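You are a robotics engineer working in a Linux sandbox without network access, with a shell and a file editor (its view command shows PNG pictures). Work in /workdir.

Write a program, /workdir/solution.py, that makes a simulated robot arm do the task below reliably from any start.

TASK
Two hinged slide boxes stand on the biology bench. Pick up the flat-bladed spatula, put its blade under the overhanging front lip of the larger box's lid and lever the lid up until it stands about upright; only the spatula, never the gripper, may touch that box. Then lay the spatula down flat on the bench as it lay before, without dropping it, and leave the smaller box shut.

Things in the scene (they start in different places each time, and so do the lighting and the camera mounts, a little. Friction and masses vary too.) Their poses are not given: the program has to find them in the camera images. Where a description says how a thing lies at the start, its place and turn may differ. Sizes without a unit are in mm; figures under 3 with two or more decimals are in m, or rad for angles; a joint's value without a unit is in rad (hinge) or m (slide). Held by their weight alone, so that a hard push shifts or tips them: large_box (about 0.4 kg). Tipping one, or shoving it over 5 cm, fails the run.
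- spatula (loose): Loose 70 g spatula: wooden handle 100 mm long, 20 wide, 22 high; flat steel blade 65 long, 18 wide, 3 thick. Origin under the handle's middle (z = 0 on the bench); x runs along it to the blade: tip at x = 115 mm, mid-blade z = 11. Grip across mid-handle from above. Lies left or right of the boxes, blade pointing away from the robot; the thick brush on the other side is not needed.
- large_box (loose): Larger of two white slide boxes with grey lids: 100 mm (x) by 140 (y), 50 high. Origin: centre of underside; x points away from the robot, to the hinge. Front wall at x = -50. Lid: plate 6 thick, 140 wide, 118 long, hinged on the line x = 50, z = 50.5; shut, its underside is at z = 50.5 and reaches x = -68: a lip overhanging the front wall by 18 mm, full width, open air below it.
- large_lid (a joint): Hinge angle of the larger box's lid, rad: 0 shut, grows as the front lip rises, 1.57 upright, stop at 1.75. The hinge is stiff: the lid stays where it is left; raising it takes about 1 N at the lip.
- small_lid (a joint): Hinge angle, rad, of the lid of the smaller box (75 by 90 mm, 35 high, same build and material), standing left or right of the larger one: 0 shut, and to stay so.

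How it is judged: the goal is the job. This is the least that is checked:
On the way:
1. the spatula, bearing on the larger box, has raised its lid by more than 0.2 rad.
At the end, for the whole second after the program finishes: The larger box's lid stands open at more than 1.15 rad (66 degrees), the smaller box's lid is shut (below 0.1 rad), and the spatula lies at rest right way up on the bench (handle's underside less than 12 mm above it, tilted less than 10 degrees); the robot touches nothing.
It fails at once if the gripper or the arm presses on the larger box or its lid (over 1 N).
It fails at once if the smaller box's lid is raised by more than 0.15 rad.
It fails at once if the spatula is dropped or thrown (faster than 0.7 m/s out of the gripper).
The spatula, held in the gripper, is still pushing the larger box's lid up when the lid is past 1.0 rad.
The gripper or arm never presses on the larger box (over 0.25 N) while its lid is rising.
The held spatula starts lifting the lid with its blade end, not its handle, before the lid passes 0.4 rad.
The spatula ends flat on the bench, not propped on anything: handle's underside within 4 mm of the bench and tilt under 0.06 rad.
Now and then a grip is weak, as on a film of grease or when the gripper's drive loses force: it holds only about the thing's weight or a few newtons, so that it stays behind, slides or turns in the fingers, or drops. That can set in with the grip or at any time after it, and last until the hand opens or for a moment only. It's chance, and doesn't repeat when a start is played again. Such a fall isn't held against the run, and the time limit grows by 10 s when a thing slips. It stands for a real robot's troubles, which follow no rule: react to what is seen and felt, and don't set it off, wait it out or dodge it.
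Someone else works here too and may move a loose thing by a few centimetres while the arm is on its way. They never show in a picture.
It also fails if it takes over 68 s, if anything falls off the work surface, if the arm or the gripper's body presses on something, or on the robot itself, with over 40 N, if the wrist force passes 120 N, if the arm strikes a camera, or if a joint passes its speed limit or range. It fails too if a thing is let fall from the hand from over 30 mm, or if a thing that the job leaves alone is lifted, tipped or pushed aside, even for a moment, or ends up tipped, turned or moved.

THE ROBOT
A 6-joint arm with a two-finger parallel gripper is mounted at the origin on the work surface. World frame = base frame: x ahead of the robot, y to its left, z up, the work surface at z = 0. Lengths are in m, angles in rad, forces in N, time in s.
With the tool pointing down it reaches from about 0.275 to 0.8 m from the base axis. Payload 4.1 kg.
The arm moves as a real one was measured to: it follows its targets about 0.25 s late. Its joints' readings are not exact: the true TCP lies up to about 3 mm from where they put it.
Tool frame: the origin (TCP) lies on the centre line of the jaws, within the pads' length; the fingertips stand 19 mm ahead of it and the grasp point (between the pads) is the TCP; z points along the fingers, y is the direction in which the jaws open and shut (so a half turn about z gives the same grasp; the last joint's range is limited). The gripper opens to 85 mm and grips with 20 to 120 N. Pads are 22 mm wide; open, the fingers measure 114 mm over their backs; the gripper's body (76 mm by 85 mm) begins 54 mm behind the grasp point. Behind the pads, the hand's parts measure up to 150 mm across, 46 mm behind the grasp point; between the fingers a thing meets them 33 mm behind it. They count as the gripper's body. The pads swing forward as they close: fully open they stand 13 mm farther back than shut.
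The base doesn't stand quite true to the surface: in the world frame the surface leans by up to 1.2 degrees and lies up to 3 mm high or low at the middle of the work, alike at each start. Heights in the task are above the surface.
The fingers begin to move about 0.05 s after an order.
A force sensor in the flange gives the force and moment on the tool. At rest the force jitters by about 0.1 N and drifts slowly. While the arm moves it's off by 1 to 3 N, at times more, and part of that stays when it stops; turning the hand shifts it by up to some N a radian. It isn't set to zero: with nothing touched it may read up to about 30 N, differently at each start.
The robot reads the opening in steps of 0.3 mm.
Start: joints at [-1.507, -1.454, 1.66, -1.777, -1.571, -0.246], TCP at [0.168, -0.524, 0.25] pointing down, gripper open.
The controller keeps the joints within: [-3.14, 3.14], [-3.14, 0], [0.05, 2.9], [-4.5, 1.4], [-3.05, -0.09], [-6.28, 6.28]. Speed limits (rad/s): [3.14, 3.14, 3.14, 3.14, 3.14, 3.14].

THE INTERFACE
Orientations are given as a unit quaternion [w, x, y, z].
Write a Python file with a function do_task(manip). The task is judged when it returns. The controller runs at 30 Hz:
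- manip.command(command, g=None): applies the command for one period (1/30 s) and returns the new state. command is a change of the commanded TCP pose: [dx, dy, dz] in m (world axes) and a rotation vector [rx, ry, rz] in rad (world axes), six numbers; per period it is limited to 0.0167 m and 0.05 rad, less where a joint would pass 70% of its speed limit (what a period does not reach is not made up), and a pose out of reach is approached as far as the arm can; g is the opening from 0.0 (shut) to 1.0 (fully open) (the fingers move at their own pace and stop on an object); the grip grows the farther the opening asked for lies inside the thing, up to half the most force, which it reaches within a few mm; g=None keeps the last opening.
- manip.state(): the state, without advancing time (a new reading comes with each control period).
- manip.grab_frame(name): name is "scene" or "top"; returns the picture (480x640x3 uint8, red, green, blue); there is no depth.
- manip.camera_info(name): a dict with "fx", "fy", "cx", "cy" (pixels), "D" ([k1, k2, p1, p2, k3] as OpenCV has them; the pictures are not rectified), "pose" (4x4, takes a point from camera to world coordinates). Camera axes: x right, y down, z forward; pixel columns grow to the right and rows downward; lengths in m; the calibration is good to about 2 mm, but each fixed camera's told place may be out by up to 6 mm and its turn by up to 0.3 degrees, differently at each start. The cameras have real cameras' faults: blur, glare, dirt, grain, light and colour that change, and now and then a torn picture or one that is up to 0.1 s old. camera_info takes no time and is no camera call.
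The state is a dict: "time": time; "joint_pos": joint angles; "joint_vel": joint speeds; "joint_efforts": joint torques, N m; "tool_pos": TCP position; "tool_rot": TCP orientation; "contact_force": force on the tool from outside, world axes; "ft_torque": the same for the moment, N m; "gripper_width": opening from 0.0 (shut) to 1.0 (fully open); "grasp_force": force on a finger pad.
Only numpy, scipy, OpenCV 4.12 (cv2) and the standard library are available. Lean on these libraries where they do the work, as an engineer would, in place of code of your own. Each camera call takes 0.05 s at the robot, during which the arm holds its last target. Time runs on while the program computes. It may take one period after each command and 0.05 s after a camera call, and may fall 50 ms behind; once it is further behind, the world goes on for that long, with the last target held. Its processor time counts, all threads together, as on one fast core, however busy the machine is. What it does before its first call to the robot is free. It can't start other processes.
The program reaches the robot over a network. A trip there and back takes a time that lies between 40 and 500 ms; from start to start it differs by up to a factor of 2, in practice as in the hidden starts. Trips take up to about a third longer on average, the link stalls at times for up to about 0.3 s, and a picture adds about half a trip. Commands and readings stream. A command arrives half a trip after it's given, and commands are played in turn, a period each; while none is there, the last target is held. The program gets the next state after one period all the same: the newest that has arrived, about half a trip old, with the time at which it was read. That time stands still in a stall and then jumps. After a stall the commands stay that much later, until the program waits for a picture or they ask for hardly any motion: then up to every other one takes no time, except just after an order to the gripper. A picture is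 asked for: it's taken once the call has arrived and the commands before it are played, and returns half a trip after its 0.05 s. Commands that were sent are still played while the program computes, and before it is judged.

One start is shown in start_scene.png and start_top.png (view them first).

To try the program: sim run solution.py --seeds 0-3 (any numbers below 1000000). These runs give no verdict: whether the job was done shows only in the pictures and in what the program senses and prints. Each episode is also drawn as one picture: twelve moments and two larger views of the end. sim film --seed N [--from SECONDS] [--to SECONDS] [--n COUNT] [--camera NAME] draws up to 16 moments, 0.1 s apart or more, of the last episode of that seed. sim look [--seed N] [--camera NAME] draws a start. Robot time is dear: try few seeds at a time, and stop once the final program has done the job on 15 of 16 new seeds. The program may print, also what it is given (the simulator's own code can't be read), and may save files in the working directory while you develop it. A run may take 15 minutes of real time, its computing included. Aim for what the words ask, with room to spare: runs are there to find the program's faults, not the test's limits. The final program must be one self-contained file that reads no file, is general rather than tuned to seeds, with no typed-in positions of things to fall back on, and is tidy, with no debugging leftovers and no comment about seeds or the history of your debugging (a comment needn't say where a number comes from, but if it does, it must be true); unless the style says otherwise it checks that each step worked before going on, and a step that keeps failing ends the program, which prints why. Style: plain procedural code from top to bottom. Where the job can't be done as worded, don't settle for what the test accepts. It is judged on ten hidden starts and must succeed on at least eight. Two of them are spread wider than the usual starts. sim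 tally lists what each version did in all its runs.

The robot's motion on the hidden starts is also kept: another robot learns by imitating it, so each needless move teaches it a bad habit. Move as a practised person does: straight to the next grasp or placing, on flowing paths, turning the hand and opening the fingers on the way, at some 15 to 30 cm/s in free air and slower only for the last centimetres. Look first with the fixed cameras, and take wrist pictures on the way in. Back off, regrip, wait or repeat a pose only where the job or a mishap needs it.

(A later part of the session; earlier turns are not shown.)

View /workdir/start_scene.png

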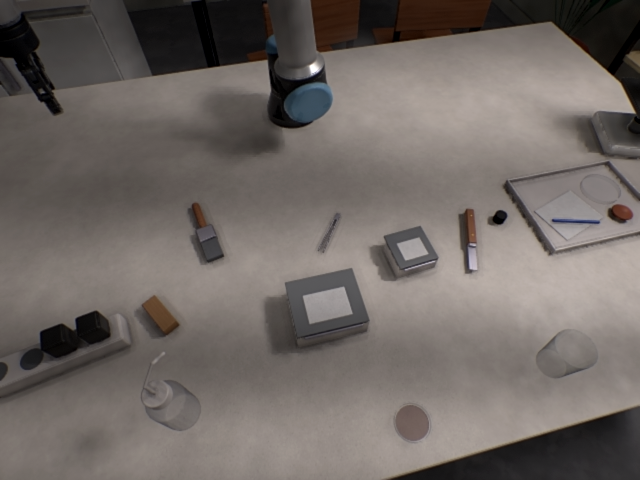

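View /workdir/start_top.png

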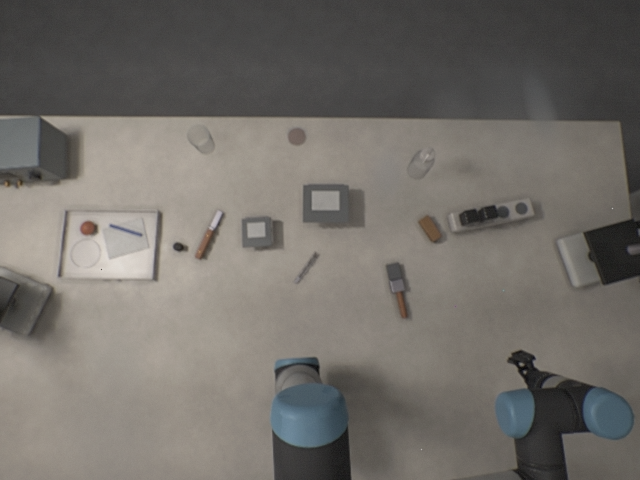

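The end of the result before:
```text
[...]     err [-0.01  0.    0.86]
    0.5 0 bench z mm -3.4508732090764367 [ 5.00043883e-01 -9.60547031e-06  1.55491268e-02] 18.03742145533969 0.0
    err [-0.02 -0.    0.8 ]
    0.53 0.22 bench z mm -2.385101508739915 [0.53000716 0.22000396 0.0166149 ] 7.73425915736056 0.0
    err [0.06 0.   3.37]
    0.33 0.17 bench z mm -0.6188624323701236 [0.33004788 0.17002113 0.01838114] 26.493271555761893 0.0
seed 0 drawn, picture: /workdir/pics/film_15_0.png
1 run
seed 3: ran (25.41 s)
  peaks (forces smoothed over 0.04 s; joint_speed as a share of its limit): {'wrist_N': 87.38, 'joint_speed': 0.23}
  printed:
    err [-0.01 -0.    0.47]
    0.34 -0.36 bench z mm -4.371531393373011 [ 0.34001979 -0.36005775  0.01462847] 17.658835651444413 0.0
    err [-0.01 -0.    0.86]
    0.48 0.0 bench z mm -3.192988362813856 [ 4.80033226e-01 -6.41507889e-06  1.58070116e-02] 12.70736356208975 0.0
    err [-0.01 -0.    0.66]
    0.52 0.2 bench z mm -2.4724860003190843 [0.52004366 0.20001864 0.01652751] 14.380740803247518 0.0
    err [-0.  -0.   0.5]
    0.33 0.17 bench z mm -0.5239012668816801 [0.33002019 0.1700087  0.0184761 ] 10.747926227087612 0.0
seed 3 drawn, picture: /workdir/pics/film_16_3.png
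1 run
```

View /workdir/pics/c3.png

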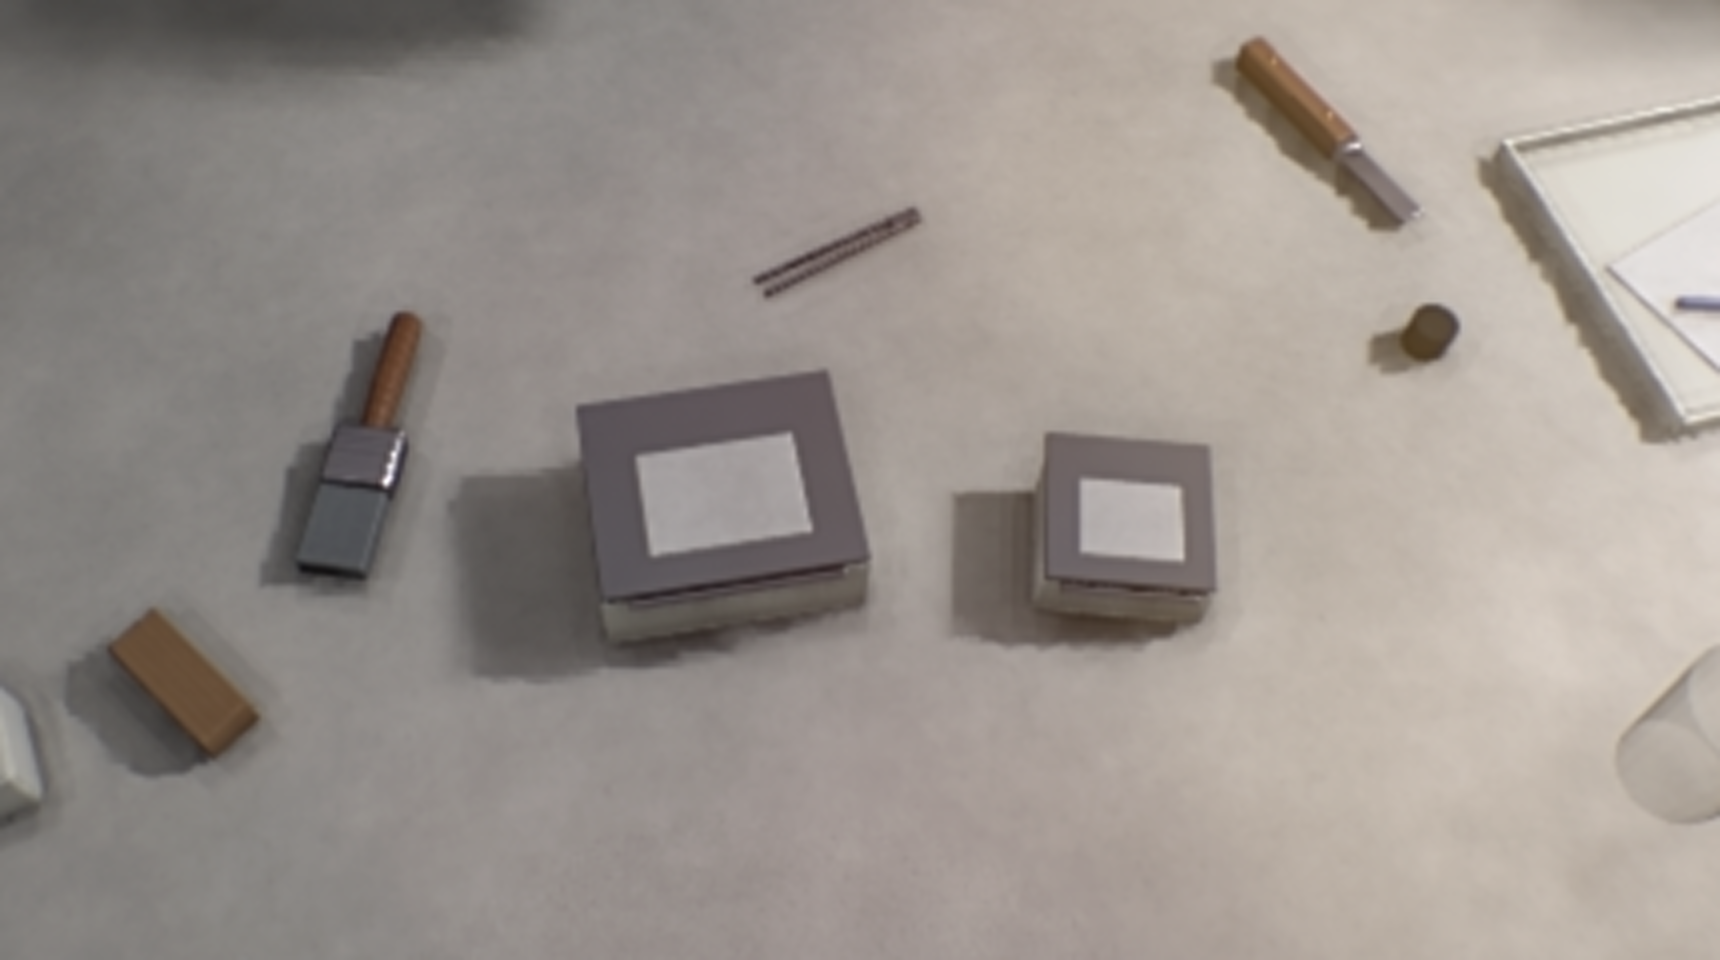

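```bash
cd /workdir; cat > an.py <<'E'
import pickle,glob,numpy as np
np.set_printoptions(precision=2,suppress=True,linewidth=170)
P=np.array([(.34,-.36,-4.15),(.5,-.3,-5.3),(.5,0,-3.15),(.53,.22,-2.25),(.33,.17,-.25),(.48,0,-3.0),(.52,.2,-2.25)])
A=np.c_[np.ones(7),P[:,:2]];c=np.linalg.lstsq(A,P[:,2],rcond=None)[0];print(c,A@c-P[:,2])
log=pickle.load(open(glob.glob("touch3*.pkl")[0],"rb"))
for i,(p,s) in enumerate(log[:230]):
    if i%3==0 or i>160: print(i,round(s["time"],3),p*1e3,s["tool_pos"]*1e3,s["contact_force"],s["ft_torque"]*100,round(s["gripper_width"],3),round(s["grasp_force"],1))
E
python3 an.py
```

```text
[  2.06 -10.72   6.79] [ 0.12 -0.03 -0.15  0.12 -0.07 -0.08  0.09]
0 0.008 [ 167.87 -523.61  250.13] [ 167.68 -523.8   250.31] [3.74 0.44 0.52] [-0.36 -4.41  3.  ] 1.0 0.0
3 0.108 [ 170.69 -520.93  247.5 ] [ 167.69 -523.8   250.31] [3.81 0.14 0.59] [-1.   -4.51  2.76] 0.959 0.0
6 0.208 [ 176.53 -515.39  242.08] [ 167.96 -523.55  250.06] [ 3.09 -0.02  1.27] [-2.25 -2.14  1.81] 0.802 0.0
9 0.308 [ 184.96 -507.38  234.23] [ 169.49 -522.09  248.57] [ 3.26  0.26 -0.12] [-2.4  -1.14  2.92] 0.633 0.0
12 0.408 [ 195.56 -497.3   224.37] [ 173.13 -518.73  245.25] [ 3.31 -0.13  0.06] [-4.14 -0.45  2.62] 0.453 0.0
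15 0.508 [ 207.92 -485.55  212.87] [ 179.18 -513.12  239.67] [ 2.03 -1.17  1.26] [-3.43 -0.14  2.93] 0.27 0.0
18 0.608 [ 221.61 -472.54  200.14] [ 187.56 -505.38  231.97] [2.3  0.42 1.79] [-3.67 -0.25  2.06] 0.082 0.0
21 0.708 [ 236.21 -458.66  186.55] [ 197.99 -495.73  222.36] [ 3.16  0.17 -0.01] [-2.84 -1.24  1.86] 0.0 0.0
24 0.808 [ 251.31 -444.31  172.51] [ 210.13 -484.48  211.16] [ 2.98  0.86 -1.55] [-1.1  -1.8   2.45] 0.0 0.0
27 0.908 [ 266.47 -429.89  158.4 ] [ 223.57 -471.98  198.76] [ 3.3   1.79 -0.16] [-1.96 -2.02  2.1 ] 0.0 0.0
30 1.008 [ 281.28 -415.81  144.62] [ 237.88 -458.61  185.51] [ 3.    0.65 -0.3 ] [-0.94 -3.34  1.66] 0.0 0.0
33 1.108 [ 295.32 -402.47  131.56] [ 252.63 -444.75  171.83] [ 4.34  0.07 -0.65] [-0.1  -4.36  2.15] 0.0 0.0
36 1.208 [ 308.17 -390.25  119.61] [ 267.42 -430.77  158.08] [ 2.78 -0.31 -0.07] [-0.55 -4.03  0.92] 0.0 0.0
39 1.308 [ 319.41 -379.57  109.16] [ 281.79 -417.08  144.63] [3.16 0.   0.51] [ 1.38 -5.13  1.35] 0.0 0.0
42 1.408 [ 328.61 -370.83  100.6 ] [ 295.34 -404.08  132.04] [ 3.32  0.02 -1.09] [ 2.15 -4.09  1.13] 0.0 0.0
45 1.508 [ 335.36 -364.41   94.32] [ 307.65 -392.15  120.52] [ 1.62 -0.77 -1.13] [ 1.78 -5.91  0.79] 0.0 0.0
48 1.608 [ 339.23 -360.74   90.72] [ 318.29 -381.73  110.51] [ 1.2  -0.34  1.73] [ 3.31 -4.98  0.66] 0.0 0.0
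51 1.708 [ 340.   -360.     89.74] [ 326.89 -373.23  102.41] [3.01 0.05 0.74] [ 4.21 -5.67  0.02] 0.0 0.0
54 1.808 [ 340.   -360.     86.16] [ 333.03 -367.08   96.65] [ 2.78 -0.53 -0.7 ] [ 4.29 -6.94 -0.22] 0.0 0.0
57 1.908 [ 340.   -360.     79.29] [ 336.65 -363.49   92.89] [ 1.96 -0.13 -0.33] [ 4.08 -4.8   0.64] 0.0 0.0
60 2.008 [ 340.   -360.     70.29] [ 338.47 -361.67   89.24] [1.7  0.62 0.09] [ 1.55 -3.87 -0.22] 0.0 0.0
63 2.108 [ 340.   -360.     60.32] [ 339.35 -360.82   84.1 ] [0.88 0.19 1.03] [ 0.35 -3.14 -0.24] 0.0 0.0
66 2.208 [ 340.   -360.     50.55] [ 339.77 -360.48   77.19] [1.77 0.25 0.3 ] [ 0.75 -2.26  0.68] 0.0 0.0
69 2.308 [ 340.   -360.     42.13] [ 339.96 -360.33   68.78] [ 2.52 -0.16 -0.09] [-0.79 -2.94  0.35] 0.0 0.0
72 2.408 [ 340.   -360.     36.23] [ 340.03 -360.26   59.7 ] [ 1.94 -0.28  1.54] [ 0.84 -3.15  0.24] 0.0 0.0
75 2.508 [ 340. -360.   34.] [ 340.06 -360.18   50.98] [ 1.35 -0.28  0.1 ] [ 0.22 -2.44  0.61] 0.0 0.0
78 2.608 [ 340. -360.   34.] [ 340.02 -360.1    43.7 ] [ 2.1   0.41 -0.39] [ 0.62 -2.01  0.26] 0.0 0.0
81 2.708 [ 340. -360.   34.] [ 340.02 -360.06   38.93] [ 1.72  0.04 -0.47] [ 1.09 -1.01  0.11] 0.0 0.0
84 2.808 [ 340. -360.   34.] [ 339.99 -359.99   36.29] [ 2.18 -0.42  0.31] [-0.61 -3.4  -0.39] 0.0 0.0
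87 2.908 [ 340. -360.   34.] [ 339.99 -360.     35.05] [ 1.81 -0.19  0.06] [ 0.56 -2.87  0.13] 0.0 0.0
90 3.008 [ 340. -360.   34.] [ 339.99 -360.     34.47] [ 2.04 -0.24 -0.  ] [ 0.78 -3.55  0.74] 0.0 0.0
93 3.108 [ 340.  -360.    33.1] [ 340.   -360.     34.21] [ 2.18  0.18 -0.19] [-0.22 -3.19  0.66] 0.0 0.0
96 3.208 [ 340.  -360.    32.2] [ 340.01 -360.01   34.01] [ 2.11 -0.16  0.16] [ 0.15 -2.97  0.38] 0.0 0.0
99 3.308 [ 340.  -360.    31.3] [ 340.01 -360.01   33.56] [ 1.84 -0.2   0.5 ] [-0.07 -1.92  0.88] 0.0 0.0
102 3.408 [ 340.  -360.    30.4] [ 340.01 -360.     32.89] [ 1.63 -0.34  0.21] [-0.44 -2.69  0.89] 0.0 0.0
105 3.508 [ 340.  -360.    29.5] [ 340.  -360.    32.1] [ 1.96 -0.04  0.5 ] [ 0.05 -3.23 -0.25] 0.0 0.0
108 3.608 [ 340.  -360.    28.6] [ 340.   -360.     31.24] [1.5  0.25 0.15] [ 1.51 -2.64  0.19] 0.0 0.0
111 3.708 [ 340.  -360.    27.7] [ 340.   -360.01   30.37] [1.25 0.18 0.08] [ 0.69 -1.11 -0.48] 0.0 0.0
114 3.808 [ 340.  -360.    26.8] [ 340.   -360.     29.48] [1.92 0.67 0.36] [ 1.05 -2.47  0.71] 0.0 0.0
117 3.908 [ 340.  -360.    25.9] [ 340.   -360.01   28.59] [1.68 0.72 0.24] [ 1.58 -2.24  0.75] 0.0 0.0
120 4.008 [ 340. -360.   25.] [ 340.01 -360.     27.69] [2.15 0.23 0.52] [ 1.02 -3.15  0.93] 0.0 0.0
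123 4.108 [ 340.  -360.    24.1] [ 340.01 -360.     26.79] [1.62 0.11 0.91] [-0.28 -2.12  0.63] 0.0 0.0
126 4.208 [ 340.  -360.    23.2] [ 340.01 -360.     25.89] [1.99 0.42 0.65] [ 0.52 -2.7   0.29] 0.0 0.0
129 4.308 [ 340.  -360.    22.3] [ 340.   -360.     24.99] [ 1.75 -0.05  0.44] [ 0.77 -1.48  0.13] 0.0 0.0
132 4.408 [ 340.  -360.    21.4] [ 340.   -360.     24.08] [1.3  0.06 0.42] [-0.36 -1.58  0.59] 0.0 0.0
135 4.508 [ 340.  -360.    20.5] [ 340.   -360.     23.19] [1.34 0.11 0.9 ] [ 0.17 -2.44  0.48] 0.0 0.0
138 4.608 [ 340.  -360.    19.6] [ 340.   -360.     22.29] [1.83 0.17 0.82] [ 0.62 -2.75  0.23] 0.0 0.0
141 4.708 [ 340.  -360.    18.7] [ 340.01 -360.     21.39] [1.67 0.65 0.23] [ 0.5  -2.48  0.51] 0.0 0.0
144 4.808 [ 340.  -360.    17.8] [ 340.01 -359.99   20.48] [1.69 0.76 0.49] [ 1.27 -2.77  0.68] 0.0 0.0
147 4.908 [ 340.  -360.    16.9] [ 340.   -360.     19.59] [1.26 0.86 0.21] [ 0.87 -2.68 -0.16] 0.0 0.0
150 5.008 [ 340. -360.   16.] [ 340.   -360.     18.69] [1.63 0.1  0.05] [-0.16 -1.65  0.01] 0.0 0.0
153 5.108 [ 340.  -360.    15.1] [ 340.   -360.     17.79] [ 2.16 -0.4   0.4 ] [ 0.08 -3.36  0.02] 0.0 0.0
156 5.208 [ 340.  -360.    14.2] [ 340.01 -360.     16.89] [ 1.63  0.21 -0.19] [ 0.49 -2.05  0.42] 0.0 0.0
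159 5.308 [ 340.  -360.    13.3] [ 340.   -360.     15.99] [2.16 0.38 0.13] [ 0.91 -2.51  0.24] 0.0 0.0
161 5.375 [ 340.  -360.    12.7] [ 340.   -360.     15.39] [1.96 0.03 0.05] [ 0.47 -2.59  0.39] 0.0 0.0
162 5.408 [ 340.  -360.    12.4] [ 340.   -360.     15.09] [ 2.03 -0.01  0.25] [-0.04 -2.8   0.09] 0.0 0.0
163 5.442 [ 340.  -360.    12.1] [ 340.01 -360.     14.79] [2.06 0.33 1.5 ] [ 5.22 -0.52  0.77] 0.0 0.6
164 5.475 [ 340.  -360.    11.8] [ 340.02 -360.06   14.63] [-2.35  6.75 17.66] [185.68 121.19  -0.62] 0.0 8.9
165 5.508 [ 340.  -360.    12.8] [ 340.03 -360.1    14.56] [-4.63 10.24 25.79] [287.8  187.88  -0.98] 0.0 12.8
166 5.542 [ 340.  -360.    13.8] [ 340.04 -360.13   14.49] [-6.76 13.76 33.66] [381.6  253.54  -0.24] -0.0 16.7
167 5.575 [ 340.  -360.    14.8] [ 340.06 -360.16   14.44] [-9.26 17.33 41.83] [474.72 318.93  -1.49] -0.0 20.6
168 5.608 [ 340.   -360.     15.25] [ 340.07 -360.19   14.38] [-11.2   20.34  48.52] [556.64 375.09  -1.96] -0.0 24.0
169 5.642 [ 340.   -360.     16.55] [ 340.07 -360.2    14.38] [-11.67  20.9   49.38] [578.47 390.72  -2.47] -0.0 24.5
170 5.675 [ 340.   -360.     18.61] [ 340.08 -360.2    14.43] [-10.41  19.25  45.11] [533.8  363.14  -2.1 ] -0.0 22.2
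171 5.708 [ 340.   -360.     21.35] [ 340.06 -360.13   14.48] [-8.53 16.4  36.64] [443.84 303.4   -1.26] 0.0 17.9
172 5.742 [ 340.   -360.     24.69] [ 340.04 -360.09   14.57] [-5.7  12.22 26.14] [328.66 225.83  -1.16] 0.0 12.7
173 5.775 [ 340.   -360.     28.53] [ 340.03 -360.04   14.71] [-0.84  5.29 10.4 ] [147.77 102.27  -0.16] 0.0 5.0
174 5.808 [ 340.   -360.     32.79] [ 340.03 -360.     14.96] [ 2.51 -0.01  0.06] [-0.43 -4.63  0.79] 0.0 0.0
175 5.842 [ 340.  -360.    37.4] [ 340.01 -359.97   15.58] [ 1.55 -0.34 -0.36] [-0.46 -1.95  0.72] 0.0 0.0
176 5.875 [ 340.   -360.     42.26] [ 339.98 -359.95   16.66] [ 1.56  0.91 -1.11] [ 0.73 -1.8   0.31] 0.0 0.0
177 5.908 [ 340.   -360.     47.29] [ 339.96 -359.94   18.19] [ 0.57  0.44 -1.04] [ 0.37 -0.7   0.22] 0.0 0.0
178 5.942 [ 340.  -360.    52.4] [ 339.96 -359.94   20.18] [ 2.31  0.7  -0.58] [ 0.19 -3.14  0.52] 0.0 0.0
179 5.975 [ 340.   -360.     57.51] [ 339.97 -359.95   22.61] [ 2.29  0.89 -0.62] [ 0.73 -2.39  0.77] 0.0 0.0
180 6.008 [ 340.   -360.     62.54] [ 339.98 -359.99   25.48] [ 0.86  0.36 -1.04] [ 0.41 -2.29  0.26] 0.0 0.0
181 6.042 [ 340.  -360.    67.4] [ 340.   -360.03   28.72] [ 1.37 -0.43  0.27] [ 0.52 -2.46  0.37] 0.0 0.0
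182 6.075 [ 340.   -360.     72.01] [ 340.03 -360.08   32.33] [ 2.12 -0.17 -0.44] [ 0.79 -2.77  0.73] 0.0 0.0
183 6.108 [ 340.   -360.     76.27] [ 340.06 -360.13   36.23] [1.96 0.07 0.61] [ 0.26 -2.04  0.74] 0.0 0.0
184 6.142 [ 340.   -360.     80.11] [ 340.09 -360.19   40.38] [ 1.83 -0.86 -0.09] [ 0.78 -2.98  0.39] 0.0 0.0
185 6.175 [ 340.   -360.     83.45] [ 340.13 -360.25   44.71] [ 1.46 -0.62 -0.36] [ 0.47 -2.48  1.07] 0.0 0.0
186 6.208 [ 340.   -360.     86.19] [ 340.16 -360.3    49.16] [ 1.27 -0.93  0.51] [-0.37 -2.36 -0.34] 0.0 0.0
187 6.242 [ 340.   -360.     88.25] [ 340.18 -360.36   53.65] [0.85 0.66 0.74] [-0.03 -2.83  0.43] 0.0 0.0
188 6.275 [ 340.   -360.     89.55] [ 340.21 -360.39   58.1 ] [ 1.72  0.63 -0.41] [ 0.01 -2.81  0.67] 0.0 0.0
189 6.308 [ 340. -360.   90.] [ 340.23 -360.42   62.45] [ 0.93  1.29 -0.11] [ 0.76 -2.47  0.81] 0.0 0.0
190 6.342 [ 340.09 -359.78   90.  ] [ 340.24 -360.44   66.61] [ 1.47  0.23 -0.57] [ 0.61 -1.81  0.59] 0.0 0.0
191 6.375 [ 340.35 -359.11   90.  ] [ 340.25 -360.45   70.5 ] [ 1.78  0.96 -0.65] [ 0.72 -2.98  1.26] 0.0 0.0
192 6.408 [ 340.77 -358.02   90.  ] [ 340.24 -360.44   74.03] [2.84 1.   0.28] [ 0.37 -1.8   0.13] 0.0 0.0
193 6.442 [ 341.36 -356.51   90.  ] [ 340.24 -360.42   77.15] [1.83 0.38 0.16] [ 0.94 -2.64  1.07] 0.0 0.0
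194 6.475 [ 342.1 -354.6   90. ] [ 340.23 -360.37   79.78] [ 1.52 -0.44  0.52] [-0.88 -1.97  0.08] 0.0 0.0
195 6.508 [ 342.99 -352.31   90.  ] [ 340.25 -360.25   81.96] [ 1.6  -0.22  1.05] [-1.29 -1.54  0.54] 0.0 0.0
196 6.542 [ 344.03 -349.64   90.  ] [ 340.3  -360.     83.71] [1.47 0.07 0.4 ] [-2.22 -2.1   0.27] 0.0 0.0
197 6.575 [ 345.21 -346.6    90.  ] [ 340.42 -359.58   85.1 ] [1.75 0.29 0.67] [-2.63 -0.6   0.23] 0.0 0.0
198 6.608 [ 346.52 -343.22   90.  ] [ 340.62 -358.95   86.2 ] [2.23 0.33 0.9 ] [-2.53 -0.79  1.12] 0.0 0.0
199 6.642 [ 347.97 -339.51   90.  ] [ 340.92 -358.08   87.06] [1.65 0.47 0.47] [-2.42 -0.43  0.52] 0.0 0.0
200 6.675 [ 349.54 -335.47   90.  ] [ 341.34 -356.93   87.73] [1.51 0.07 0.48] [-4.22 -0.43  0.03] 0.0 0.0
201 6.708 [ 351.23 -331.12   90.  ] [ 341.88 -355.48   88.25] [ 1.53  0.25 -0.15] [-4.92 -0.36  0.35] 0.0 0.0
202 6.742 [ 353.04 -326.48   90.  ] [ 342.56 -353.73   88.66] [ 1.73 -0.23  0.24] [-5.01 -0.23 -0.4 ] 0.0 0.0
203 6.775 [ 354.95 -321.55   90.  ] [ 343.33 -351.61   88.93] [1.98 0.06 0.36] [-4.43  0.53  0.82] 0.0 0.0
204 6.808 [ 356.97 -316.36   90.  ] [ 344.28 -349.22   89.18] [ 1.6  -0.23  0.03] [-4.91  0.11 -0.27] 0.0 0.0
205 6.842 [ 359.09 -310.91   90.  ] [ 345.38 -346.55   89.4 ] [ 1.22  0.05 -0.94] [-4.18  0.01  0.96] 0.0 0.0
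206 6.875 [ 361.31 -305.21   90.  ] [ 346.58 -343.49   89.54] [ 1.54 -0.47 -0.22] [-4.75 -1.05  0.59] 0.0 0.0
207 6.908 [ 363.61 -299.28   90.  ] [ 347.92 -340.12   89.65] [ 2.15 -0.61  0.1 ] [-3.67 -0.47  1.19] 0.0 0.0
208 6.942 [ 366.   -293.14   90.  ] [ 349.39 -336.45   89.74] [ 1.52 -0.35  0.07] [-4.75 -0.08 -0.17] 0.0 0.0
209 6.975 [ 368.47 -286.8    90.  ] [ 350.98 -332.47   89.81] [ 2.15 -0.15  0.49] [-4.89 -1.39 -0.54] 0.0 0.0
210 7.008 [ 371.01 -280.26   90.  ] [ 352.69 -328.2    89.87] [ 2.62 -0.61 -0.46] [-4.48  0.02  0.38] 0.0 0.0
211 7.042 [ 373.62 -273.55   90.  ] [ 354.51 -323.64   89.91] [ 1.94 -1.79 -0.33] [-4.62 -0.18 -0.45] 0.0 0.0
212 7.075 [ 376.3  -266.67   90.  ] [ 356.45 -318.81   89.94] [ 1.65 -1.03  0.67] [-3.96 -0.44 -0.01] 0.0 0.0
213 7.108 [ 379.03 -259.64   90.  ] [ 358.49 -313.71   89.97] [ 2.62  0.1  -0.13] [-3.59 -0.56 -0.08] 0.0 0.0
214 7.142 [ 381.82 -252.47   90.  ] [ 360.63 -308.37   89.99] [ 2.65  0.02 -1.25] [-2.99  0.27 -0.13] 0.0 0.0
215 7.175 [ 384.65 -245.18   90.  ] [ 362.86 -302.79   90.01] [ 1.01 -0.74 -0.47] [-2.92 -1.21  0.48] 0.0 0.0
216 7.208 [ 387.53 -237.77   90.  ] [ 365.18 -296.98   90.03] [ 2.13  0.47 -0.23] [-2.56 -1.39  0.88] 0.0 0.0
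217 7.242 [ 390.45 -230.27   90.  ] [ 367.59 -290.95   90.04] [ 2.6  -0.22 -0.53] [-2.85 -1.04  0.32] 0.0 0.0
218 7.275 [ 393.4  -222.68   90.  ] [ 370.08 -284.73   90.04] [ 1.73 -0.14 -0.57] [-3.12 -1.32  0.09] 0.0 0.0
219 7.308 [ 396.38 -215.02   90.  ] [ 372.63 -278.31   90.05] [ 1.28 -1.05 -0.87] [-2.04 -0.57  0.51] 0.0 0.0
220 7.317 [ 399.38 -207.3    90.  ] [ 373.28 -276.68   90.05] [ 1.17 -0.57  0.48] [-2.34 -1.45  0.4 ] 0.0 0.0
221 7.317 [ 402.4  -199.53   90.  ] [ 373.28 -276.68   90.05] [ 1.17 -0.57  0.48] [-2.34 -1.45  0.4 ] 0.0 0.0
222 7.408 [ 405.44 -191.73   90.  ] [ 380.69 -258.07   90.05] [ 1.86 -0.07 -0.92] [-1.64 -1.02  0.33] 0.0 0.0
223 7.442 [ 408.48 -183.91   90.  ] [ 383.44 -251.11   90.06] [ 1.47  0.37 -0.08] [ 6.75 -4.42  0.1 ] 0.0 0.0
224 7.475 [ 411.52 -176.09   90.  ] [ 385.97 -244.57   90.06] [3.36 1.37 0.5 ] [11.71 -8.24 -0.58] 0.0 0.0
225 7.508 [ 414.56 -168.27   90.  ] [ 388.15 -238.78   90.06] [ 3.16  0.72 -0.5 ] [ 7.77 -5.33  0.54] 0.0 0.0
226 7.542 [ 417.6  -160.47   90.  ] [ 390.15 -233.49   90.07] [ 2.56 -0.09 -0.16] [ 1.38 -1.94  0.13] 0.0 0.0
227 7.575 [ 420.62 -152.7    90.  ] [ 392.15 -228.2    90.05] [ 1.84 -0.52 -0.24] [-4.43 -0.99  0.13] 0.0 0.0
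228 7.608 [ 423.62 -144.98   90.  ] [ 394.27 -222.7    90.05] [ 0.82 -0.2   0.54] [-4.51 -0.07  0.36] 0.0 0.0
229 7.642 [ 426.6  -137.32   90.  ] [ 396.54 -216.88   90.04] [ 1.42 -0.6   0.3 ] [-4.31 -0.93  1.11] 0.0 0.0
```

```bash
cd /workdir; cat > vis.py <<'E'
import cv2
import numpy as np
from scipy.optimize import least_squares
from scipy.spatial.transform import Rotation

BENCH = (0.0021, -0.0107, 0.0068)
HINGE_X, HINGE_Z = 0.050, 0.0505
LID_LENGTH, LID_WIDTH, LID_THICKNESS = 0.118, 0.140, 0.006
LABEL = [0.020, 0.080, 0.042]
HANDLE = [0.100, 0.020, 0.022]
WORK_AREA = (0.18, 0.84, -0.52, 0.52)

def bench_z(x, y):
    return BENCH[0] + BENCH[1] * x + BENCH[2] * y

def place(points, x, y, yaw):
    c, s = np.cos(yaw), np.sin(yaw)
    world = points @ np.array([[c, s, 0], [-s, c, 0], [0, 0, 1]]) + (x, y, 0)
    world[..., 2] += bench_z(world[..., 0], world[..., 1])
    return world

def project(camera, points):
    local = (points - camera["pose"][:3, 3]) @ camera["pose"][:3, :3]
    x, y = local[..., 0] / local[..., 2], local[..., 1] / local[..., 2]
    k1, k2, p1, p2, k3 = camera["D"]
    r = x * x + y * y
    radial = 1 + r * (k1 + r * (k2 + r * k3))
    u = x * radial + 2 * p1 * x * y + p2 * (r + 2 * x * x)
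    v = y * radial + 2 * p2 * x * y + p1 * (r + 2 * y * y)
    return np.stack([camera["fx"] * u + camera["cx"], camera["fy"] * v + camera["cy"]], -1)

def sample(image, pixels):
    flat = pixels.reshape(-1, pixels.shape[-2], 2).astype(np.float32)
    values = cv2.remap(image, flat, None, cv2.INTER_LINEAR, borderMode=cv2.BORDER_REPLICATE)
    return values.reshape(pixels.shape[:-1])

def make_view(camera, picture):
    red, green, blue = cv2.split(cv2.GaussianBlur(picture.astype(np.float32), (3, 3), 0.7))
    grey = (red + green + blue) / 3
    middle = np.s_[140:380:8, 120:520:8]
    level = np.median(grey[middle])
    blue = blue * np.median(red[middle] / (blue[middle] + 1))
    return {"camera": camera, "grey": grey / level, "wood": (red - blue) / (red + blue + 0.5 * level)}

def match(view, layer, height, template, area, yaws, step):
    xs, ys = np.arange(area[0], area[1], step), np.arange(area[2], area[3], step)
    x, y = np.meshgrid(xs, ys, indexing="ij")
    plan = sample(view[layer], project(view["camera"], np.stack([x, y, bench_z(x, y) + height], -1)))
    half = int(template(None,None) / step)
    dx, dy = np.mgrid[-half:half + 1, -half:half + 1] * step
    out=[]
    for yaw in yaws:
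        c, s = np.cos(yaw), np.sin(yaw)
        t = template(c * dx + s * dy, c * dy - s * dx).astype(np.float32)
        out.append(cv2.matchTemplate(plan, t, cv2.TM_CCOEFF_NORMED))
    return np.array(out), xs[half:], ys[half:]
E
cat > t1.py <<'E'
from vis import *
import pickle,time
def lid(u,v,w,a): return np.stack(np.broadcast_arrays(HINGE_X-u*np.cos(a)+w*np.sin(a),v,HINGE_Z+u*np.sin(a)+w*np.cos(a)),-1)
def soft(d,w=.004): return np.clip(d/w+.5,0,1)
def tb(x,y):
    if x is None: return .076
    return soft(.03-abs(x))*soft(.042-abs(y))+.6*(1-soft(.059-abs(x+.009))*soft(.07-abs(y)))
def th(x,y):
    if x is None: return .068
    return soft(.05-abs(x))*soft(.0115-abs(y),.008)
def fit(view,layer,model,p,reach=(4,2,2)):
    for r in reach:
        seg=project(view["camera"],model(p)); t=np.linspace(.12,.88,8)[None,:,None]
        pts=seg[:,:1]*(1-t)+seg[:,1:]*t; d=seg[:,1]-seg[:,0]; n=np.c_[-d[:,1],d[:,0]]/np.linalg.norm(d,axis=1)[:,None]
        off=np.arange(-r-.5,r+.6,.25)
        prof=sample(view[layer],pts[:,:,None]+off[:,None]*n[:,None,None])
        g=abs(prof[...,4:]-prof[...,:-4]); w=np.maximum(g-.7*g.max(-1,keepdims=True),0)+1e-9
        e=(w*off[2:-2]).sum(-1)/w.sum(-1); tg=pts+e[...,None]*n[:,None]
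        def res(q):
            s=project(view["camera"],model(q)); return ((s[:,:1]*(1-t)+s[:,1:]*t-tg)*n[:,None]).sum(-1).ravel()
        o=least_squares(res,p,loss="soft_l1",f_scale=.3,x_scale="jac"); p=o.x
    return p,np.median(abs(o.fun))
def loop(c): return np.stack([c,np.roll(c,-1,0)],1)
def bm(p):
    lab=loop(lid(np.array([p[3],p[4],p[4],p[3]]),np.array([1,1,-1,-1])*p[5],.0065,0))
    l=loop(lid(np.array([0,.118,.118,0]),np.array([1,1,-1,-1])*.07,.006,0))[:3]
    return place(np.r_[lab,l],*p[:3])
for s in range(14):
    d=pickle.load(open(f"d/{s}.pkl","rb"))
    for n in("top","scene"):
        v=make_view(d[n+"_info"],d[n][0]); t0=time.time()
        yaws=np.arange(-1,1.01,.125); sc,xs,ys=match(v,"grey",.0565,tb,WORK_AREA,yaws,.004)
        k,i,j=np.unravel_index(sc.argmax(),sc.shape); b=sc.max(); sc[:,max(i-10,0):i+10,max(j-10,0):j+10]=0
        p,r=fit(v,"grey",bm,np.array([xs[i],ys[j],yaws[k],.02,.08,.042]))
        print(s,n[:3],"box %.2f %.2f"%(b,sc.max()),np.round(p*1e3,1),"%.2f"%r,end=" | ")
        sc,xs,ys=match(v,"wood",.016,th,WORK_AREA,yaws,.004)
        for _ in range(3):
            k,i,j=np.unravel_index(sc.argmax(),sc.shape); print("%.2f (%.3f %.3f %.2f)"%(sc.max(),xs[i],ys[j],yaws[k]),end=" "); sc[:,max(i-12,0):i+12,max(j-8,0):j+8]=0
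        print("%.2f"%(time.time()-t0))
E
python3 t1.py
```

```text
0 top box 0.89 0.49 [671.2 179.9 242.7  14.1  75.5  42.5] 0.24 | 0.97 (0.404 -0.184 0.50) 0.83 (0.368 0.296 0.62) 0.78 (0.608 -0.340 0.12) 0.05
0 sce box 0.79 0.50 [664.9 181.8 248.   19.6  80.6  42.7] 0.12 | 0.97 (0.392 -0.188 0.50) 0.83 (0.356 0.296 0.62) 0.82 (0.596 -0.344 0.12) 0.04
1 top box 0.78 0.42 [655.4 -19.3 274.5  21.4  81.9  41.9] 0.06 | 0.88 (0.344 0.356 -0.12) 0.86 (0.516 -0.272 -0.25) 0.82 (0.424 -0.036 0.62) 0.04
1 sce box 0.83 0.44 [662.  -29.1 287.1  21.7  81.5  41.9] 0.17 | 0.89 (0.524 -0.280 -0.25) 0.83 (0.348 0.344 -0.12) 0.82 (0.560 -0.364 0.12) 0.04
2 top box 0.81 0.44 [ 626.9  112.9 -384.4   19.3   80.3   42.5] 0.16 | 0.96 (0.424 -0.216 0.12) 0.84 (0.400 0.328 0.25) 0.79 (0.616 -0.384 0.12) 0.04
2 sce box 0.63 0.44 [ 619.4  114.7 -385.    21.5   81.4   41.9] 0.12 | 0.96 (0.420 -0.212 0.12) 0.83 (0.608 -0.380 0.25) 0.82 (0.392 0.324 0.25) 0.04
3 top box 0.86 0.44 [562.2 -80.3 -80.6  18.   79.1  42.5] 0.09 | 0.90 (0.340 0.352 0.25) 0.87 (0.412 -0.244 -0.38) 0.77 (0.580 -0.376 0.62) 0.04
3 sce box 0.67 0.47 [563.7 -76.8 -69.7  21.   81.2  42.1] 0.10 | 0.88 (0.584 -0.368 0.62) 0.86 (0.408 -0.236 -0.38) 0.84 (0.344 0.348 0.25) 0.04
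4 top box 0.83 0.41 [ 628.2  108.2 -293.7   19.8   80.6   42.3] 0.25 | 0.95 (0.368 -0.228 0.12) 0.85 (0.412 0.284 0.50) 0.83 (0.408 -0.024 0.88) 0.04
4 sce box 0.67 0.43 [ 627.   112.  -285.7   20.3   81.2   42.5] 0.14 | 0.96 (0.364 -0.228 0.12) 0.84 (0.408 0.288 0.50) 0.83 (0.592 -0.396 0.25) 0.04
5 top box 0.81 0.45 [ 643.9 -127.8 -289.9   18.9   79.9   42.3] 0.25 | 0.93 (0.496 0.288 0.12) 0.86 (0.408 -0.300 0.00) 0.79 (0.580 -0.388 0.50) 0.04
5 sce box 0.81 0.44 [ 646.  -128.9 -303.    20.2   80.7   42.2] 0.10 | 0.95 (0.496 0.284 0.12) 0.88 (0.584 -0.392 0.50) 0.84 (0.408 -0.304 0.00) 0.04
6 top box 0.77 0.49 [661.4  -9.7 -70.5  20.   80.9  42.2] 0.14 | 0.96 (0.408 -0.180 -0.62) 0.84 (0.336 0.280 -0.38) 0.80 (0.596 -0.344 0.12) 0.04
6 sce box 0.61 0.48 [664.9  -6.9 -72.   21.3  81.2  42.1] 0.14 | 0.97 (0.412 -0.176 -0.62) 0.85 (0.596 -0.340 0.25) 0.83 (0.336 0.284 -0.38) 0.04
7 top box 0.87 0.46 [ 575.8 -116.  -367.8   19.3   80.6   42.5] 0.15 | 0.94 (0.424 0.356 0.00) 0.88 (0.408 -0.304 0.25) 0.78 (0.548 -0.368 0.12) 0.04
7 sce box 0.73 0.50 [ 574.1 -112.7 -379.6   20.6   81.3   42.4] 0.10 | 0.92 (0.420 0.360 0.00) 0.86 (0.544 -0.364 0.25) 0.83 (0.408 -0.300 0.25) 0.04
8 top box 0.81 0.43 [652.8  91.7   8.3  19.5  80.1  42. ] 0.17 | 0.89 (0.320 0.372 0.25) 0.87 (0.380 -0.276 -0.38) 0.78 (0.580 0.448 0.00) 0.04
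8 sce box 0.59 0.44 [659.1  91.7  10.6  21.7  81.3  41.7] 0.32 | 0.87 (0.324 0.364 0.12) 0.87 (0.608 -0.372 0.50) 0.85 (0.384 -0.272 -0.38) 0.04
9 top box 0.81 0.44 [618.7 -26.6 344.1  19.9  81.1  42.4] 0.08 | 0.97 (0.512 -0.372 -0.12) 0.81 (0.352 0.300 -0.25) 0.59 (0.568 0.340 0.62) 0.04
9 sce box 0.83 0.44 [607.6 -26.  348.7  20.3  80.6  42.1] 0.16 | 0.95 (0.504 -0.368 -0.12) 0.81 (0.340 0.300 -0.25) 0.59 (0.436 -0.452 0.25) 0.04
10 top box 0.84 0.43 [ 623.4   90.3 -199.2   19.7   80.2   42.1] 0.19 | 0.96 (0.516 -0.212 0.12) 0.82 (0.384 0.296 -0.25) 0.78 (0.552 -0.384 0.50) 0.04
10 sce box 0.62 0.41 [ 625.2   95.9 -198.1   21.    81.    42.1] 0.18 | 0.96 (0.520 -0.208 0.12) 0.88 (0.552 -0.380 0.50) 0.83 (0.384 0.300 -0.25) 0.04
11 top box 0.78 0.41 [ 6.030e+02 -5.000e-01 -6.533e+02  2.010e+01  8.130e+01  4.270e+01] 0.16 | 0.97 (0.296 -0.380 -0.25) 0.82 (0.396 0.272 -0.12) 0.78 (0.528 -0.396 0.38) 0.04
11 sce box 0.74 0.45 [ 606.3   -3.4 -658.2   21.    81.6   42.3] 0.13 | 0.95 (0.300 -0.380 -0.25) 0.87 (0.528 -0.400 0.38) 0.83 (0.396 0.268 -0.25) 0.04
12 top box 0.85 0.48 [587.3 -62.  273.2  20.4  81.4  42.3] 0.11 | 0.97 (0.472 0.252 -0.50) 0.88 (0.336 -0.252 -0.25) 0.80 (0.568 -0.348 0.38) 0.04
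12 sce box 0.77 0.47 [590.6 -65.5 280.1  21.2  81.1  41.7] 0.25 | 0.95 (0.476 0.248 -0.50) 0.88 (0.572 -0.352 0.38) 0.87 (0.332 -0.252 -0.25) 0.04
13 top box 0.83 0.43 [ 619.9 -147.3 -170.2   19.1   79.8   42.4] 0.14 | 0.94 (0.492 0.272 -0.25) 0.86 (0.352 -0.240 -0.25) 0.79 (0.612 -0.344 0.38) 0.04
13 sce box 0.79 0.46 [ 612.8 -149.4 -178.4   20.9   80.8   42. ] 0.09 | 0.96 (0.484 0.268 -0.25) 0.87 (0.600 -0.348 0.50) 0.84 (0.344 -0.240 -0.25) 0.04
```

```bash
cd /workdir; python3 - <<'E'
s=open("t1.py").read()
s=s[:s.index("for s in range(14)")]
s=s.replace("g=abs(prof[...,4:]-prof[...,:-4])","g=np.maximum(prof[...,4:]-prof[...,:-4],0) if layer=='wood' else abs(prof[...,4:]-prof[...,:-4])")
s+='''
def hm(v,p0):
    e=v["camera"]["pose"][:2,3]-p0[:2]; c,s=np.cos(p0[2]),np.sin(p0[2]); ex,ey=c*e[0]+s*e[1],c*e[1]-s*e[0]
    H=.022; z=[H, 0 if ey>0 else H, 0 if ex<0 else H, 0 if ey<0 else H]
    def m(p):
        c=np.array([[1,-1,0],[1,1,0],[-1,1,0],[-1,-1,0]])*[p[3]/2,p[4]/2,0]; l=loop(c); l[...,2]=np.array(z)[:,None]
        return place(l[:,::-1],*p[:3])
    return m
tiles=[]
for s in range(14):
    d=pickle.load(open(f"d/{s}.pkl","rb")); P=[];B=[]
    for n in("top","scene"):
        v=make_view(d[n+"_info"],d[n][0]); t0=time.time()
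        yaws=np.arange(-1,1.01,.125); sc,xs,ys=match(v,"grey",.0565,tb,WORK_AREA,yaws,.004)
        k,i,j=np.unravel_index(sc.argmax(),sc.shape)
        p,r=fit(v,"grey",lambda q:bm(np.r_[q,.02,.08,.042]),np.array([xs[i],ys[j],yaws[k]]));B.append(p)
        sc,xs,ys=match(v,"wood",.016,th,WORK_AREA,yaws,.004); C=[]
        print(s,n[:3],end=" ")
        for _ in range(3):
            k,i,j=np.unravel_index(sc.argmax(),sc.shape); p=np.array([xs[i],ys[j],yaws[k],.1,.02]);m=hm(v,p)
            p,r=fit(v,"wood",m,p,(6,3,2)); C.append((abs(p[3]-.097)+2*abs(p[4]-.02),p,m))
            print("%.2f L%.1f W%.1f r%.2f |"%(sc.max(),p[3]*1e3,p[4]*1e3,r),end=" "); sc[:,max(i-12,0):i+12,max(j-8,0):j+8]=0
        _,p,m=min(C,key=lambda c:c[0]);P.append(p[:3]); print()
        px=project(v["camera"],m(p)); c=px.mean((0,1)).astype(int); o=c-[40,30]
        im=cv2.resize(d[n][0][o[1]:o[1]+80 if n=="scene" else o[1]+80,o[0]:o[0]+80,::-1],None,fx=3,fy=3,interpolation=cv2.INTER_CUBIC)
        for a in px: cv2.line(im,*[tuple((((q-o)+.5)*3-.5).round().astype(int).tolist()) for q in a],(0,255,0),1)
        tiles.append(im)
    print("     diff spat",np.round((P[0]-P[1])*1e3,1),"box",np.round((B[0]-B[1])*1e3,1))
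cv2.imwrite("pics/h.png",np.vstack([np.hstack(tiles[i:i+7]) for i in range(0,28,7)]))
'''
open("t2.py","w").write(s)
E
python3 t2.py
```

View /workdir/pics/h.png

```text
0 top 0.97 L95.1 W16.6 r0.04 | 0.83 L77.0 W11.3 r0.10 | 0.78 L77.6 W33.3 r0.04 | 
0 sce 0.97 L97.7 W14.4 r0.07 | 0.83 L78.9 W1.7 r0.06 | 0.82 L87.0 W33.0 r0.13 | 
     diff spat [10.2  0.1  9.1] box [11.  -0.6  9.6]
1 top 0.88 L78.2 W9.4 r0.07 | 0.86 L94.7 W16.1 r0.05 | 0.82 L91.6 W13.9 r0.21 | 
1 sce 0.89 L96.5 W15.8 r0.06 | 0.83 L75.2 W5.5 r0.09 | 0.82 L89.8 W31.0 r0.10 | 
     diff spat [-9.2  9.   0.1] box [ -6.5   9.9 -12.5]
2 top 0.96 L95.3 W17.0 r0.06 | 0.84 L77.2 W11.3 r0.07 | 0.79 L78.3 W31.2 r0.10 | 
2 sce 0.96 L96.5 W19.6 r0.07 | 0.83 L86.8 W31.6 r0.08 | 0.82 L79.3 W3.9 r0.12 | 
     diff spat [ 3.3 -5.  -0.9] box [ 8.6 -2.4  0.3]
3 top 0.90 L95.5 W15.2 r0.04 | 0.87 L76.9 W13.5 r0.07 | 0.77 L79.1 W32.2 r0.06 | 
3 sce 0.88 L89.2 W31.7 r0.05 | 0.86 L76.4 W10.2 r0.10 | 0.84 L97.4 W11.7 r0.07 | 
     diff spat [-4.3 -1.6 -1.1] box [  0.3  -3.7 -10.8]
4 top 0.95 L96.5 W17.7 r0.03 | 0.85 L77.2 W13.6 r0.04 | 0.83 L91.3 W16.1 r0.24 | 
4 sce 0.96 L97.3 W18.8 r0.08 | 0.84 L79.4 W2.7 r0.09 | 0.83 L87.9 W31.4 r0.07 | 
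     diff spat [-1.9  0.2 -9. ] box [ 1.5 -3.8 -7.5]
5 top 0.93 L92.9 W11.4 r0.08 | 0.86 L76.6 W11.0 r0.02 | 0.79 L78.8 W30.4 r0.07 | 
5 sce 0.95 L95.3 W11.6 r0.08 | 0.88 L91.2 W32.8 r0.11 | 0.84 L76.8 W12.4 r0.08 | 
     diff spat [-0.9  2.4  4.7] box [-1.5  0.8 12.9]
6 top 0.96 L95.8 W17.2 r0.09 | 0.84 L74.8 W11.4 r0.08 | 0.80 L77.7 W30.6 r0.09 | 
6 sce 0.97 L96.1 W13.6 r0.06 | 0.85 L87.0 W31.1 r0.17 | 0.83 L72.2 W12.2 r0.08 | 
     diff spat [ -4.8  -2.  -12.3] box [-2.8 -2.9  1.9]
7 top 0.94 L92.6 W13.1 r0.09 | 0.88 L78.5 W13.2 r0.07 | 0.78 L75.9 W30.8 r0.05 | 
7 sce 0.92 L94.1 W11.4 r0.09 | 0.86 L87.9 W30.9 r0.09 | 0.83 L76.0 W15.2 r0.11 | 
     diff spat [-1.  -5.2 13.5] box [ 2.3 -3.5 11.2]
8 top 0.89 L94.4 W12.2 r0.09 | 0.87 L77.4 W14.0 r0.06 | 0.78 L113.8 W10.7 r0.30 | 
8 sce 0.87 L93.8 W10.4 r0.10 | 0.87 L88.6 W30.8 r0.10 | 0.85 L76.5 W9.7 r0.09 | 
     diff spat [-11.9   4.1  -9.3] box [-5.   0.  -5.4]
9 top 0.97 L95.2 W16.6 r0.12 | 0.81 L77.7 W11.0 r0.07 | 0.59 L109.0 W16.4 r0.26 | 
9 sce 0.95 L96.2 W15.9 r0.06 | 0.81 L77.1 W7.5 r0.16 | 0.59 L92.5 W8.0 r0.06 | 
     diff spat [ 7.6 -0.9 -5.9] box [11.1 -0.6 -2.2]
10 top 0.96 L95.7 W16.7 r0.04 | 0.82 L76.9 W11.2 r0.08 | 0.78 L78.5 W31.2 r0.09 | 
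10 sce 0.96 L95.9 W18.6 r0.08 | 0.88 L89.5 W31.4 r0.08 | 0.83 L75.7 W8.4 r0.12 | 
     diff spat [-3.9 -4.6 -6.1] box [-1.1 -5.8 -2. ]
11 top 0.97 L95.7 W16.4 r0.06 | 0.82 L78.5 W10.1 r0.05 | 0.78 L79.4 W32.8 r0.07 | 
11 sce 0.95 L95.7 W14.6 r0.08 | 0.87 L90.8 W32.3 r0.09 | 0.83 L76.6 W8.4 r0.11 | 
     diff spat [-6.1  3.6  1. ] box [-2.9  2.4  7.5]
12 top 0.97 L95.9 W15.1 r0.04 | 0.88 L78.0 W14.2 r0.06 | 0.80 L79.1 W30.8 r0.07 | 
12 sce 0.95 L96.1 W16.0 r0.07 | 0.88 L90.6 W32.3 r0.10 | 0.87 L75.9 W10.8 r0.10 | 
     diff spat [-6.8  7.2 -0.9] box [-3.1  3.6 -1.1]
13 top 0.94 L94.3 W12.5 r0.09 | 0.86 L77.8 W14.2 r0.13 | 0.79 L78.2 W31.6 r0.07 | 
13 sce 0.96 L96.6 W10.2 r0.05 | 0.87 L89.0 W32.2 r0.10 | 0.84 L75.0 W11.0 r0.07 | 
     diff spat [  3.7   3.4 -15.8] box [ 8.2  1.9 11.8]
```

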